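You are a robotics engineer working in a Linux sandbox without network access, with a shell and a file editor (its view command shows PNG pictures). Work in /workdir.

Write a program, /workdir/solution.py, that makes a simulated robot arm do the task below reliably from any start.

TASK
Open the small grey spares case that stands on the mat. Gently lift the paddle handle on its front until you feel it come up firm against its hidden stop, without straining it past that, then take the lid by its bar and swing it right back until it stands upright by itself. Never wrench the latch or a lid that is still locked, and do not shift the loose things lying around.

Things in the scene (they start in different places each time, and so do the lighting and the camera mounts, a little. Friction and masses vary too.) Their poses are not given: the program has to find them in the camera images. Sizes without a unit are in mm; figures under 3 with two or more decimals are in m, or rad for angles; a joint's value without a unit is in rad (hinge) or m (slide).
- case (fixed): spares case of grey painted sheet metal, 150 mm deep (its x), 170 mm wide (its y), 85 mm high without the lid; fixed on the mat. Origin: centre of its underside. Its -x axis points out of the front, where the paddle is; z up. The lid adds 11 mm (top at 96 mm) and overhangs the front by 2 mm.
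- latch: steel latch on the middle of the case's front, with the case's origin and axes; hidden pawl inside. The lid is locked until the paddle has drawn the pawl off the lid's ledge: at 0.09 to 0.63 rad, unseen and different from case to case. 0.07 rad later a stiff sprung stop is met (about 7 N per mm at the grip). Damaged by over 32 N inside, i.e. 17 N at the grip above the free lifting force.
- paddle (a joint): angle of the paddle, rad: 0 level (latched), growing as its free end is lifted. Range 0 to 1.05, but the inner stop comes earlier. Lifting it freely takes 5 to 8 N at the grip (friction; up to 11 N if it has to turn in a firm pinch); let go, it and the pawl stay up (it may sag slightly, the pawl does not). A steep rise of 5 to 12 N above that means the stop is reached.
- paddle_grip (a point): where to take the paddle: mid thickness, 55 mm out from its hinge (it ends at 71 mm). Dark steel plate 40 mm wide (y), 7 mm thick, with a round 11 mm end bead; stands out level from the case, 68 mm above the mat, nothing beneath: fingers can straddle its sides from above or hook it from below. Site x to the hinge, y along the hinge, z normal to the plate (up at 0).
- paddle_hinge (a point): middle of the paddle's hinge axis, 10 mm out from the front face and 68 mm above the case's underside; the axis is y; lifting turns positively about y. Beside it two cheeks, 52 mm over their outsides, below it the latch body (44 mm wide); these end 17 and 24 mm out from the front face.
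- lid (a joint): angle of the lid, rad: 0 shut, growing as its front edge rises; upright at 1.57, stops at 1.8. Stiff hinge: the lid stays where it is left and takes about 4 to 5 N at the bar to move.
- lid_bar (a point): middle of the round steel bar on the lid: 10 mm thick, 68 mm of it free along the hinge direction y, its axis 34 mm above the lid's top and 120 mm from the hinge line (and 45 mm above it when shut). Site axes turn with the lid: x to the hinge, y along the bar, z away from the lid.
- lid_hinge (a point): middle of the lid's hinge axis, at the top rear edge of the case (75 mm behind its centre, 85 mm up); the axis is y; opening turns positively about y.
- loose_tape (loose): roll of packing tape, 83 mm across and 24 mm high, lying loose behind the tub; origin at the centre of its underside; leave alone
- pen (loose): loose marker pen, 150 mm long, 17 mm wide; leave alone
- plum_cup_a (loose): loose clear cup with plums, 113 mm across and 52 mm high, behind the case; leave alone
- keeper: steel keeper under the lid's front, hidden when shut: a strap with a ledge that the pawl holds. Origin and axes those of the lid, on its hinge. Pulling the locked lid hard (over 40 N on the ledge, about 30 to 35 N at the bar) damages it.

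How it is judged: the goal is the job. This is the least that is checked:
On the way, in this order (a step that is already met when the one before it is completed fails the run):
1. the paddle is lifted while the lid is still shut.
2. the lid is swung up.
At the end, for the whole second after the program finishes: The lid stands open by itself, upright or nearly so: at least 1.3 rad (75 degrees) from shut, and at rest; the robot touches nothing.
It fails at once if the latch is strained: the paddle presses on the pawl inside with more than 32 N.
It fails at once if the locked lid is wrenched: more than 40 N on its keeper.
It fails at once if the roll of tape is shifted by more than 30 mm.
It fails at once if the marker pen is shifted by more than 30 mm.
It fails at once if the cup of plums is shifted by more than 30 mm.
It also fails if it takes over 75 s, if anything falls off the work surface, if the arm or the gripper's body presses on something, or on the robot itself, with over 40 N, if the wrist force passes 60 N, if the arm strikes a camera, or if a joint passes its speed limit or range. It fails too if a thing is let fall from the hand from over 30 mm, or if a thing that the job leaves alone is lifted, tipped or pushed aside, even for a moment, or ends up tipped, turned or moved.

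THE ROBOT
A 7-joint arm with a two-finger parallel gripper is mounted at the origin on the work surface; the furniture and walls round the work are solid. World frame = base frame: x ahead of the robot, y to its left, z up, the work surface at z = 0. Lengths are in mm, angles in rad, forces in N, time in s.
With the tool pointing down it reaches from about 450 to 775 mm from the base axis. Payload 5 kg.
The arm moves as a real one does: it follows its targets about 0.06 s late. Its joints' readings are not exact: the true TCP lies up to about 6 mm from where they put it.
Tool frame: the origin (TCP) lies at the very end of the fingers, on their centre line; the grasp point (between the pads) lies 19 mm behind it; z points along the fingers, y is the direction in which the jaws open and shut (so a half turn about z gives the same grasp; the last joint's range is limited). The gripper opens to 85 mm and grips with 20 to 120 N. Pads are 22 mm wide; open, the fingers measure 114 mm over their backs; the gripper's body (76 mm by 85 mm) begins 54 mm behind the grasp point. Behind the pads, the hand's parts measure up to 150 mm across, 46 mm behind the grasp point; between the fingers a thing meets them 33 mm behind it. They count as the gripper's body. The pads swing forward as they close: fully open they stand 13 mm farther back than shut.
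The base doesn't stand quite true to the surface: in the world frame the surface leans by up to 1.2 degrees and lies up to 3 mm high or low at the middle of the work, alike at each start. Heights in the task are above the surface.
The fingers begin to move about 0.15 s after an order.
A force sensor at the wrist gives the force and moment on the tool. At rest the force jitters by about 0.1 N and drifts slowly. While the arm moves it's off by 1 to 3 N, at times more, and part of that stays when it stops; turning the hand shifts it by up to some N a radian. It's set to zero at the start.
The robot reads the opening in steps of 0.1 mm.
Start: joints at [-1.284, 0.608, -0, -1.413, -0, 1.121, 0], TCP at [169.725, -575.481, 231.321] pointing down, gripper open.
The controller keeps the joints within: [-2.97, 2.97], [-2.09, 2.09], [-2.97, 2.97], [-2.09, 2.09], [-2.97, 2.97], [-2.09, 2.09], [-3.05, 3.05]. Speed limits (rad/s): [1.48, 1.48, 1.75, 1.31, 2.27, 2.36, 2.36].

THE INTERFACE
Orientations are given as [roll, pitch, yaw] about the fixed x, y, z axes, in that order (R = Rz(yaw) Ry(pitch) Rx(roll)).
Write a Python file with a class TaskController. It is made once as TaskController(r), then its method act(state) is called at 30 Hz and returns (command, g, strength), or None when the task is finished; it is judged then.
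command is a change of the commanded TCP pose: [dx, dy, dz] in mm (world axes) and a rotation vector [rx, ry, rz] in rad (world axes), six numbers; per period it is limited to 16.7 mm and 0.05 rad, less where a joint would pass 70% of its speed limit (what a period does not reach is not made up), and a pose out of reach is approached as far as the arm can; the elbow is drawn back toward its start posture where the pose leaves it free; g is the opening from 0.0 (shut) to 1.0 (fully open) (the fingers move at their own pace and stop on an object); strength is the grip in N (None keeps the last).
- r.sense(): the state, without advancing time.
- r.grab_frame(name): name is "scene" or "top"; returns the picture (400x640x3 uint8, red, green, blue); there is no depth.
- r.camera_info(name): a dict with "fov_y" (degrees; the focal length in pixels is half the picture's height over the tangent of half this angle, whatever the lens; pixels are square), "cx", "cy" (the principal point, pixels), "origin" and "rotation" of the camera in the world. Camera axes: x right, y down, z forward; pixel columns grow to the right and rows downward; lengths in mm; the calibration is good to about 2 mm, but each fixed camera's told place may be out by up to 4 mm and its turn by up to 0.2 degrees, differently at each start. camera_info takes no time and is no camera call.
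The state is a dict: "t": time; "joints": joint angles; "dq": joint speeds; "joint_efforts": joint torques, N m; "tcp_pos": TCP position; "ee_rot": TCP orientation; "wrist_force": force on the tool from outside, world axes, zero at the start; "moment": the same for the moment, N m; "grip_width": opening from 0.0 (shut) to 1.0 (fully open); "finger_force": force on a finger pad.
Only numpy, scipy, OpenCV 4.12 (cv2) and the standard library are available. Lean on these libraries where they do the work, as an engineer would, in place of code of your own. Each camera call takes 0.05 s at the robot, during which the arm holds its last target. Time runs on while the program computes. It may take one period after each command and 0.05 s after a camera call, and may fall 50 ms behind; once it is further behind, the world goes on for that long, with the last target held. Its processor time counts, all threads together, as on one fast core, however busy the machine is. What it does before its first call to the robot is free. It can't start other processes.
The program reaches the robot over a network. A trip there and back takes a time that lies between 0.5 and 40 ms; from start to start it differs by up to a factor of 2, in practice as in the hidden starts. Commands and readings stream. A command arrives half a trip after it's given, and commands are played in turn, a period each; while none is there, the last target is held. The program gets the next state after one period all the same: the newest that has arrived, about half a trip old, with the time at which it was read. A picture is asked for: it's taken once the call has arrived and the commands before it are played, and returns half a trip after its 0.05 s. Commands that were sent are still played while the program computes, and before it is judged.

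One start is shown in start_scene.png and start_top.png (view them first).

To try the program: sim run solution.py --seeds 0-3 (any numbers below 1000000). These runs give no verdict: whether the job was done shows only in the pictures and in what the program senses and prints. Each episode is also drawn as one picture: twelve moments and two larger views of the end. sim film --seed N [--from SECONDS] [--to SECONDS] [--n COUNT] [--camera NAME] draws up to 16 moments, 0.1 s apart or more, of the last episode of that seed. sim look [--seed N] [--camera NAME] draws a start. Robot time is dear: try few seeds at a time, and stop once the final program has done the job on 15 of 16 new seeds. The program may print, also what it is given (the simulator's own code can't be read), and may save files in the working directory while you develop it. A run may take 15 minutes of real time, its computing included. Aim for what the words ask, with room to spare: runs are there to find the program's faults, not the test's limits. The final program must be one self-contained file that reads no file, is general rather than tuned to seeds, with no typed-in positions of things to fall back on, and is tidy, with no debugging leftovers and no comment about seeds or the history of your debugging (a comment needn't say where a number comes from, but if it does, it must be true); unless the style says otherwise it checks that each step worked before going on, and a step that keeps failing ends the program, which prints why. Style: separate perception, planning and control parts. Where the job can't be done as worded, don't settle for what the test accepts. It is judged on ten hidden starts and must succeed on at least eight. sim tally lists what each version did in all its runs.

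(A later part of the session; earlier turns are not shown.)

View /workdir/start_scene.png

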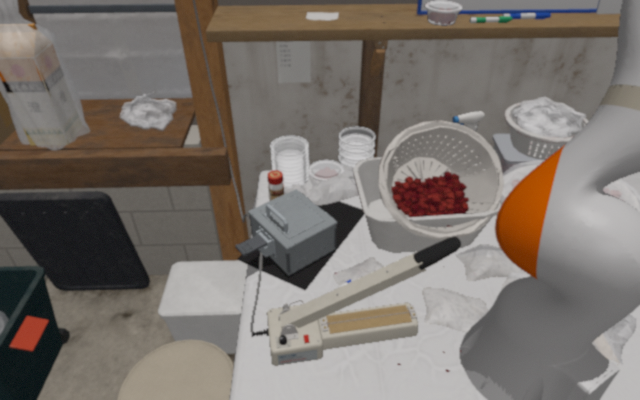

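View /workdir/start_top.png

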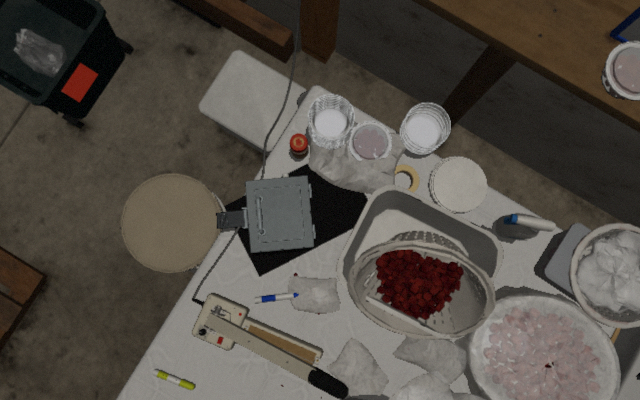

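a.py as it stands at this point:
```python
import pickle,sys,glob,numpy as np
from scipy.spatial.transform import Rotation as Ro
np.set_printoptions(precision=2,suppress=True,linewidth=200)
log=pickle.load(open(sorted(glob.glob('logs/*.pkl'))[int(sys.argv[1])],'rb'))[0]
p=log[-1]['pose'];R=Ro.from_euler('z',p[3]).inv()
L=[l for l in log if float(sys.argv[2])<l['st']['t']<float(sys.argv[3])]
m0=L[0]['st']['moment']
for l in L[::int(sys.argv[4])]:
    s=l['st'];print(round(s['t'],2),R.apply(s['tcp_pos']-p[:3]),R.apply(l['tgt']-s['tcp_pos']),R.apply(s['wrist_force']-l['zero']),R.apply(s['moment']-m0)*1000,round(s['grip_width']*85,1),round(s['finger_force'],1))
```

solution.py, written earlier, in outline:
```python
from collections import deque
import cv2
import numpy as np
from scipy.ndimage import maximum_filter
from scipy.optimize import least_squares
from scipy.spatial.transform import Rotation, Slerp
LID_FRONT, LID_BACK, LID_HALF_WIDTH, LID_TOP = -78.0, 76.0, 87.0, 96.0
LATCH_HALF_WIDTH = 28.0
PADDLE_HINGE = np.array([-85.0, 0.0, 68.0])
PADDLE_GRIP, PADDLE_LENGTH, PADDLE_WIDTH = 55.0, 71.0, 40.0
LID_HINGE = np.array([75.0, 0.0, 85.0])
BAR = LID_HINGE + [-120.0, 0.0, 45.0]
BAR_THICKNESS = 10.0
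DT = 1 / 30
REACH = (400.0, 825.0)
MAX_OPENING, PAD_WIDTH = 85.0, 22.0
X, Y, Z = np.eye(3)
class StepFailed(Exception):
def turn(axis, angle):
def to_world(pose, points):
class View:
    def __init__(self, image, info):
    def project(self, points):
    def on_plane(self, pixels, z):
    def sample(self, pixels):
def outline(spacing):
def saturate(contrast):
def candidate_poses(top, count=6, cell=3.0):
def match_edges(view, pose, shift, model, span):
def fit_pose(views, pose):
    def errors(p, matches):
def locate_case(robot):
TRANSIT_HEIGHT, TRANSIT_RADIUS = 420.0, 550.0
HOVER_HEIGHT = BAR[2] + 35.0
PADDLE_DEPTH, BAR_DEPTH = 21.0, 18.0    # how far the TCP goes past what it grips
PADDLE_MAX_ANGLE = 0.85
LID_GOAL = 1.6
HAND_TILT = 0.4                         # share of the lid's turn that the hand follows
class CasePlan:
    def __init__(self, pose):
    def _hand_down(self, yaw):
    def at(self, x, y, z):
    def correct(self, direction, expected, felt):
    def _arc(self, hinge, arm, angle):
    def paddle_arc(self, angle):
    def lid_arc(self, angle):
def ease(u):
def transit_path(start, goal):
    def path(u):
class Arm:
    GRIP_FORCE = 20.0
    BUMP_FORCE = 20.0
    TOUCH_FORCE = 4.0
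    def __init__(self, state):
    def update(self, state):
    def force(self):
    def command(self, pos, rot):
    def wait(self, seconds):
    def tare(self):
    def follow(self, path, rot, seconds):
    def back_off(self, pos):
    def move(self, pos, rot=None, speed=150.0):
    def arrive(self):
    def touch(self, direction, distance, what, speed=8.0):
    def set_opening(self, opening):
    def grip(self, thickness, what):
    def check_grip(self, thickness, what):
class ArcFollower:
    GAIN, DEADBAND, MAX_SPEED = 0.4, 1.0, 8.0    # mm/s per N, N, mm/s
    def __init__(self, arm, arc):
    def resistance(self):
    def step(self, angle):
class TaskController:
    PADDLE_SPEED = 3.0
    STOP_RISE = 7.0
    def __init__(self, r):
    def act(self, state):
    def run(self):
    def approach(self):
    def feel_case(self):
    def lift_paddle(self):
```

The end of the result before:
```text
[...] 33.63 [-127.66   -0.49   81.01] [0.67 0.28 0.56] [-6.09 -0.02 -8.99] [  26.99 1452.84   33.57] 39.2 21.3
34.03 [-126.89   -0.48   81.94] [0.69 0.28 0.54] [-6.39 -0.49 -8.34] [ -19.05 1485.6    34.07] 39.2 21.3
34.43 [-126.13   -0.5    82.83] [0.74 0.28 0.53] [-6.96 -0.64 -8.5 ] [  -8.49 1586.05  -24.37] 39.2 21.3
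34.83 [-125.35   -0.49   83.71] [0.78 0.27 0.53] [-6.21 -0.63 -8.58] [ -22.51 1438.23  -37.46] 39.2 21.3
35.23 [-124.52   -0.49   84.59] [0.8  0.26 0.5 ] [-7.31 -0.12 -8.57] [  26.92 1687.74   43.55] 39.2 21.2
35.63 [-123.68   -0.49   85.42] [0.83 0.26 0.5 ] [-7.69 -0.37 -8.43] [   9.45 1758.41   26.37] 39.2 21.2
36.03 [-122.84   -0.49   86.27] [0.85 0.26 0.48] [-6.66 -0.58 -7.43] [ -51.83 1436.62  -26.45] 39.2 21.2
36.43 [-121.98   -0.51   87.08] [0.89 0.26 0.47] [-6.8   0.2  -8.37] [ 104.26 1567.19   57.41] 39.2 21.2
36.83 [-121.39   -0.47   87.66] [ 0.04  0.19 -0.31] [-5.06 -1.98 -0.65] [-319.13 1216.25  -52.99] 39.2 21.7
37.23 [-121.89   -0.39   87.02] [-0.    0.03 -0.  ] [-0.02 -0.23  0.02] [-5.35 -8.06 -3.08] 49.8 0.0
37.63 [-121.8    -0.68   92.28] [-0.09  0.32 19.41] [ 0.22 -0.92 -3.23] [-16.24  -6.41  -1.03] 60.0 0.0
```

```bash
cd /workdir; python3 a.py -1 9.7 10 1;python3 a.py -1 12.1 12.4 1;python3 a.py -1 18.7 19 1; python3 a.py -1 41.5 51 12
cat > fin.py <<'E'
import pickle,sys,glob
from solution import *
T=[]
for f in sorted(glob.glob('logs/*.pkl'))[-int(sys.argv[1]):]:
    log,fr=pickle.load(open(f,'rb'))
    p=[l['pose'] for l in log if l['pose'] is not None][0]
    for n in ('scene',):
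        v=View(*fr[n]);c=(v.project(to_world(p,np.array([-20,0,120.])))-75).astype(int)
        k=5 if int(sys.argv[1])<3 else 3
        im=cv2.resize(fr[n][0][c[1]:c[1]+150,c[0]:c[0]+150,::-1],None,fx=k,fy=k,interpolation=cv2.INTER_CUBIC)
        def dot(P,col):
            q=(v.project(to_world(p,P))-c+.5)*k-.5; cv2.circle(im,tuple(np.rint(q).astype(int)),2,col,-1)
        for a in np.arange(0,.81,.1):
            for y in (-20,20): dot(PADDLE_HINGE+turn(Y,a).apply([-71,y,0]),(0,255,255))
        for a in (1.3,1.45,1.6,1.75):
            for y in (-87,87): dot(LID_HINGE+turn(Y,a).apply([-153,y,0]),(0,0,255))
        T.append(im)
while len(T)>4 and len(T)%4:T.append(T[0]*0)
cv2.imwrite('f.png',np.vstack([np.hstack(T[i:i+4]) for i in range(0,len(T),4)]))
E
python3 fin.py 1
```

View /workdir/f.png

```text
9.73 [ -9.68 -13.19  97.49] [ 0.    0.01 -0.92] [ 0.18 -0.    0.01] [0. 0. 0.] 0.0 0.0
9.77 [ -9.68 -13.19  97.23] [ 0.    0.01 -0.92] [ 0.05 -0.06  0.09] [-2.28 16.82  1.11] 0.0 0.0
9.8 [ -9.68 -13.19  96.96] [ 0.    0.01 -0.92] [0.1  0.   0.05] [-10.37   9.49  -0.03] 0.0 0.0
9.83 [ -9.68 -13.19  96.69] [ 0.    0.01 -0.92] [0.16 0.01 0.16] [ 9.54 13.25  6.96] 0.0 0.0
9.87 [ -9.68 -13.19  96.42] [ 0.    0.01 -0.92] [ 0.19 -0.08  0.02] [ 2.52  3.72 -2.81] 0.0 0.0
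9.9 [ -9.68 -13.18  96.16] [ 0.    0.   -0.92] [ 0.04 -0.32  3.  ] [ -4.8  -26.76   1.49] 0.0 1.7
9.93 [ -9.68 -13.14  96.  ] [ 0.01 -0.04 -0.13] [ 0.35 -2.56 12.17] [-526.88 -103.96   -4.67] -0.0 6.1
9.97 [ -9.69 -13.1   95.9 ] [ 0.01 -0.06  0.59] [ 0.65 -4.59 18.71] [-951.63 -177.58  -11.79] -0.0 9.4
12.13 [-27.89 -13.19 118.  ] [-0.92  0.01  0.  ] [ 0.13  0.09 -0.13] [0. 0. 0.] 0.0 0.0
12.17 [-28.16 -13.19 118.  ] [-0.92  0.01  0.  ] [ 0.12  0.04 -0.13] [-8.52 -0.11  7.07] 0.0 0.0
12.2 [-28.42 -13.19 118.  ] [-0.92  0.01  0.  ] [0.24 0.11 0.21] [-13.45   5.17   9.58] 0.0 0.0
12.23 [-28.69 -13.19 118.  ] [-0.92  0.01  0.  ] [-0.03  0.07  0.15] [-9.54 13.16  6.7 ] 0.0 0.0
12.27 [-28.91 -13.19 118.  ] [-0.96  0.01  0.  ] [3.41 0.03 0.16] [   7.68 -710.5    -1.42] 0.0 1.8
12.3 [-29.   -13.19 117.99] [-0.23  0.01  0.01] [5.5  0.02 0.33] [    0.72 -1140.83     3.15] 0.0 2.8
12.33 [-29.09 -13.19 117.99] [0.5  0.01 0.01] [7.63 0.16 0.84] [    1.82 -1571.54     4.99] 0.0 3.9
12.37 [-29.12 -13.19 117.99] [1.18 0.   0.01] [8.52 0.15 0.95] [    2.52 -1847.11    11.08] 0.0 4.6
18.73 [-139.99   13.88   47.  ] [-0.01  0.94  0.  ] [-0.1  -0.1   0.02] [0. 0. 0.] 69.9 0.0
18.77 [-139.99   14.15   47.  ] [-0.01  0.94 -0.  ] [ 0.04 -0.27 -0.06] [-9.41 -3.77 -8.78] 69.9 0.0
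18.8 [-139.99   14.41   47.  ] [-0.01  0.94  0.  ] [-0.3  -0.1  -0.18] [ -0.1    8.16 -10.82] 69.9 0.0
18.83 [-139.99   14.68   47.  ] [-0.01  0.94  0.  ] [-0.42 -0.16 -0.05] [ -9.11   2.38 -11.84] 69.9 0.0
18.87 [-139.99   14.91   46.99] [-0.01  0.97  0.01] [-0.71 -2.26  0.19] [-466.13  100.65  -45.39] 70.1 1.1
18.9 [-140.01   15.03   46.96] [0.01 0.22 0.03] [-0.54 -4.22  1.18] [-867.09   98.5   -66.39] 70.1 2.1
18.93 [-140.03   15.13   46.93] [ 0.03 -0.54  0.06] [-0.68 -6.02  2.06] [-1264.75   119.73   -73.61] 70.1 3.0
18.97 [-140.05   15.2    46.91] [ 0.04 -1.24  0.07] [-0.8  -6.71  3.05] [-1521.39   116.86   -72.78] 70.1 3.6
41.53 [-44.99  -0.02 112.  ] [-0.01  0.02  0.  ] [ 0.09  0.04 -0.08] [0. 0. 0.] 24.3 0.0
41.93 [-44.99  -0.02 112.  ] [-0.01  0.02  0.  ] [ 0. -0.  0.] [-7.25  9.07  8.75] 14.0 0.0
42.33 [-44.93  -0.02 112.02] [-0.07  0.02 -0.02] [ 0.85 -0.39  0.8 ] [ -71.03 -150.42  -30.69] 9.1 19.5
42.73 [-44.78  -0.08 112.48] [0.18 0.11 0.62] [-0.35  0.89 -4.59] [161.99 100.92 -43.39] 9.0 19.4
43.13 [-44.24  -0.09 114.12] [0.21 0.13 0.64] [-0.92  0.38 -4.64] [ 74.6  217.51 -47.11] 9.0 19.4
43.53 [-43.69  -0.1  115.78] [0.24 0.14 0.65] [-1.19  0.28 -4.79] [ 49.77 279.68 -41.3 ] 9.0 19.4
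43.93 [-43.11  -0.12 117.42] [0.27 0.16 0.67] [-1.46  0.4  -5.74] [ 56.92 346.45 -48.14] 9.0 19.4
44.33 [-42.37  -0.14 119.44] [0.56 0.21 1.21] [-2.46  0.24 -7.95] [112.98 532.14 -36.15] 9.0 19.4
44.73 [-40.65  -0.17 123.9 ] [1.19 0.24 2.26] [-3.62 -0.12 -6.28] [-41.48 738.58 -44.82] 9.0 19.5
45.13 [-36.28  -0.23 133.35] [2.47 0.23 3.96] [-4.79 -1.92 -2.67] [-274.86  990.74  -21.  ] 9.0 19.8
45.53 [-28.69  -0.34 146.29] [2.97 0.18 3.61] [-5.56 -1.63 -2.38] [-267.15 1108.94   -1.26] 9.0 19.7
45.93 [-19.66  -0.46 158.22] [3.39 0.16 3.23] [-6.41 -1.39 -1.41] [-228.49 1117.3     5.57] 9.0 19.6
46.33 [ -9.31  -0.55 168.95] [3.78 0.14 2.8 ] [-6.39 -1.04 -0.96] [-209.48 1153.59   22.17] 9.0 19.6
46.73 [  2.2   -0.63 178.35] [4.08 0.11 2.38] [-7.04 -1.85  1.38] [-228.71 1148.65   45.27] 9.0 19.5
47.13 [ 14.74  -0.72 186.3 ] [4.32 0.09 1.88] [-6.35 -0.9   2.35] [-172.82 1110.34   42.37] 9.0 19.5
47.53 [ 28.08  -0.77 192.67] [4.52 0.08 1.34] [-5.72 -0.78  2.63] [-180.1  1088.71   59.65] 9.0 19.5
47.93 [ 42.07  -0.83 197.39] [4.63 0.07 0.8 ] [-5.8   0.17  4.14] [-130.73 1048.21   47.32] 9.0 19.5
48.33 [ 56.48  -0.86 200.39] [4.68 0.03 0.29] [-4.82 -0.2   5.32] [-135.74 1011.9    73.31] 9.0 19.5
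48.73 [ 71.16  -0.9  201.65] [ 4.64  0.   -0.26] [-3.47  0.02  5.05] [-48.05 856.33  26.87] 9.0 19.5
49.13 [ 85.83  -0.91 201.13] [ 4.55 -0.01 -0.78] [-3.52 -0.34  6.48] [-68.41 783.94  51.99] 9.0 19.5
49.53 [100.09  -0.92 198.92] [ 3.33 -0.04 -0.95] [-2.13 -0.04  6.62] [  9.38 639.27  13.66] 9.0 19.5
49.93 [108.18  -0.93 196.94] [ 1.55  0.01 -0.59] [-2.95  0.61  3.3 ] [ 70.93 344.19 -29.69] 9.0 19.4
50.33 [111.56  -0.93 195.9 ] [ 0.24  0.03 -0.15] [-2.49  0.21  3.18] [ 19.97 324.8    2.5 ] 9.0 19.5
50.73 [111.6   -0.93 195.87] [ 0.2   0.03 -0.13] [-0.16  0.47  0.37] [  30.88 -662.3     5.62] 10.5 0.0
```

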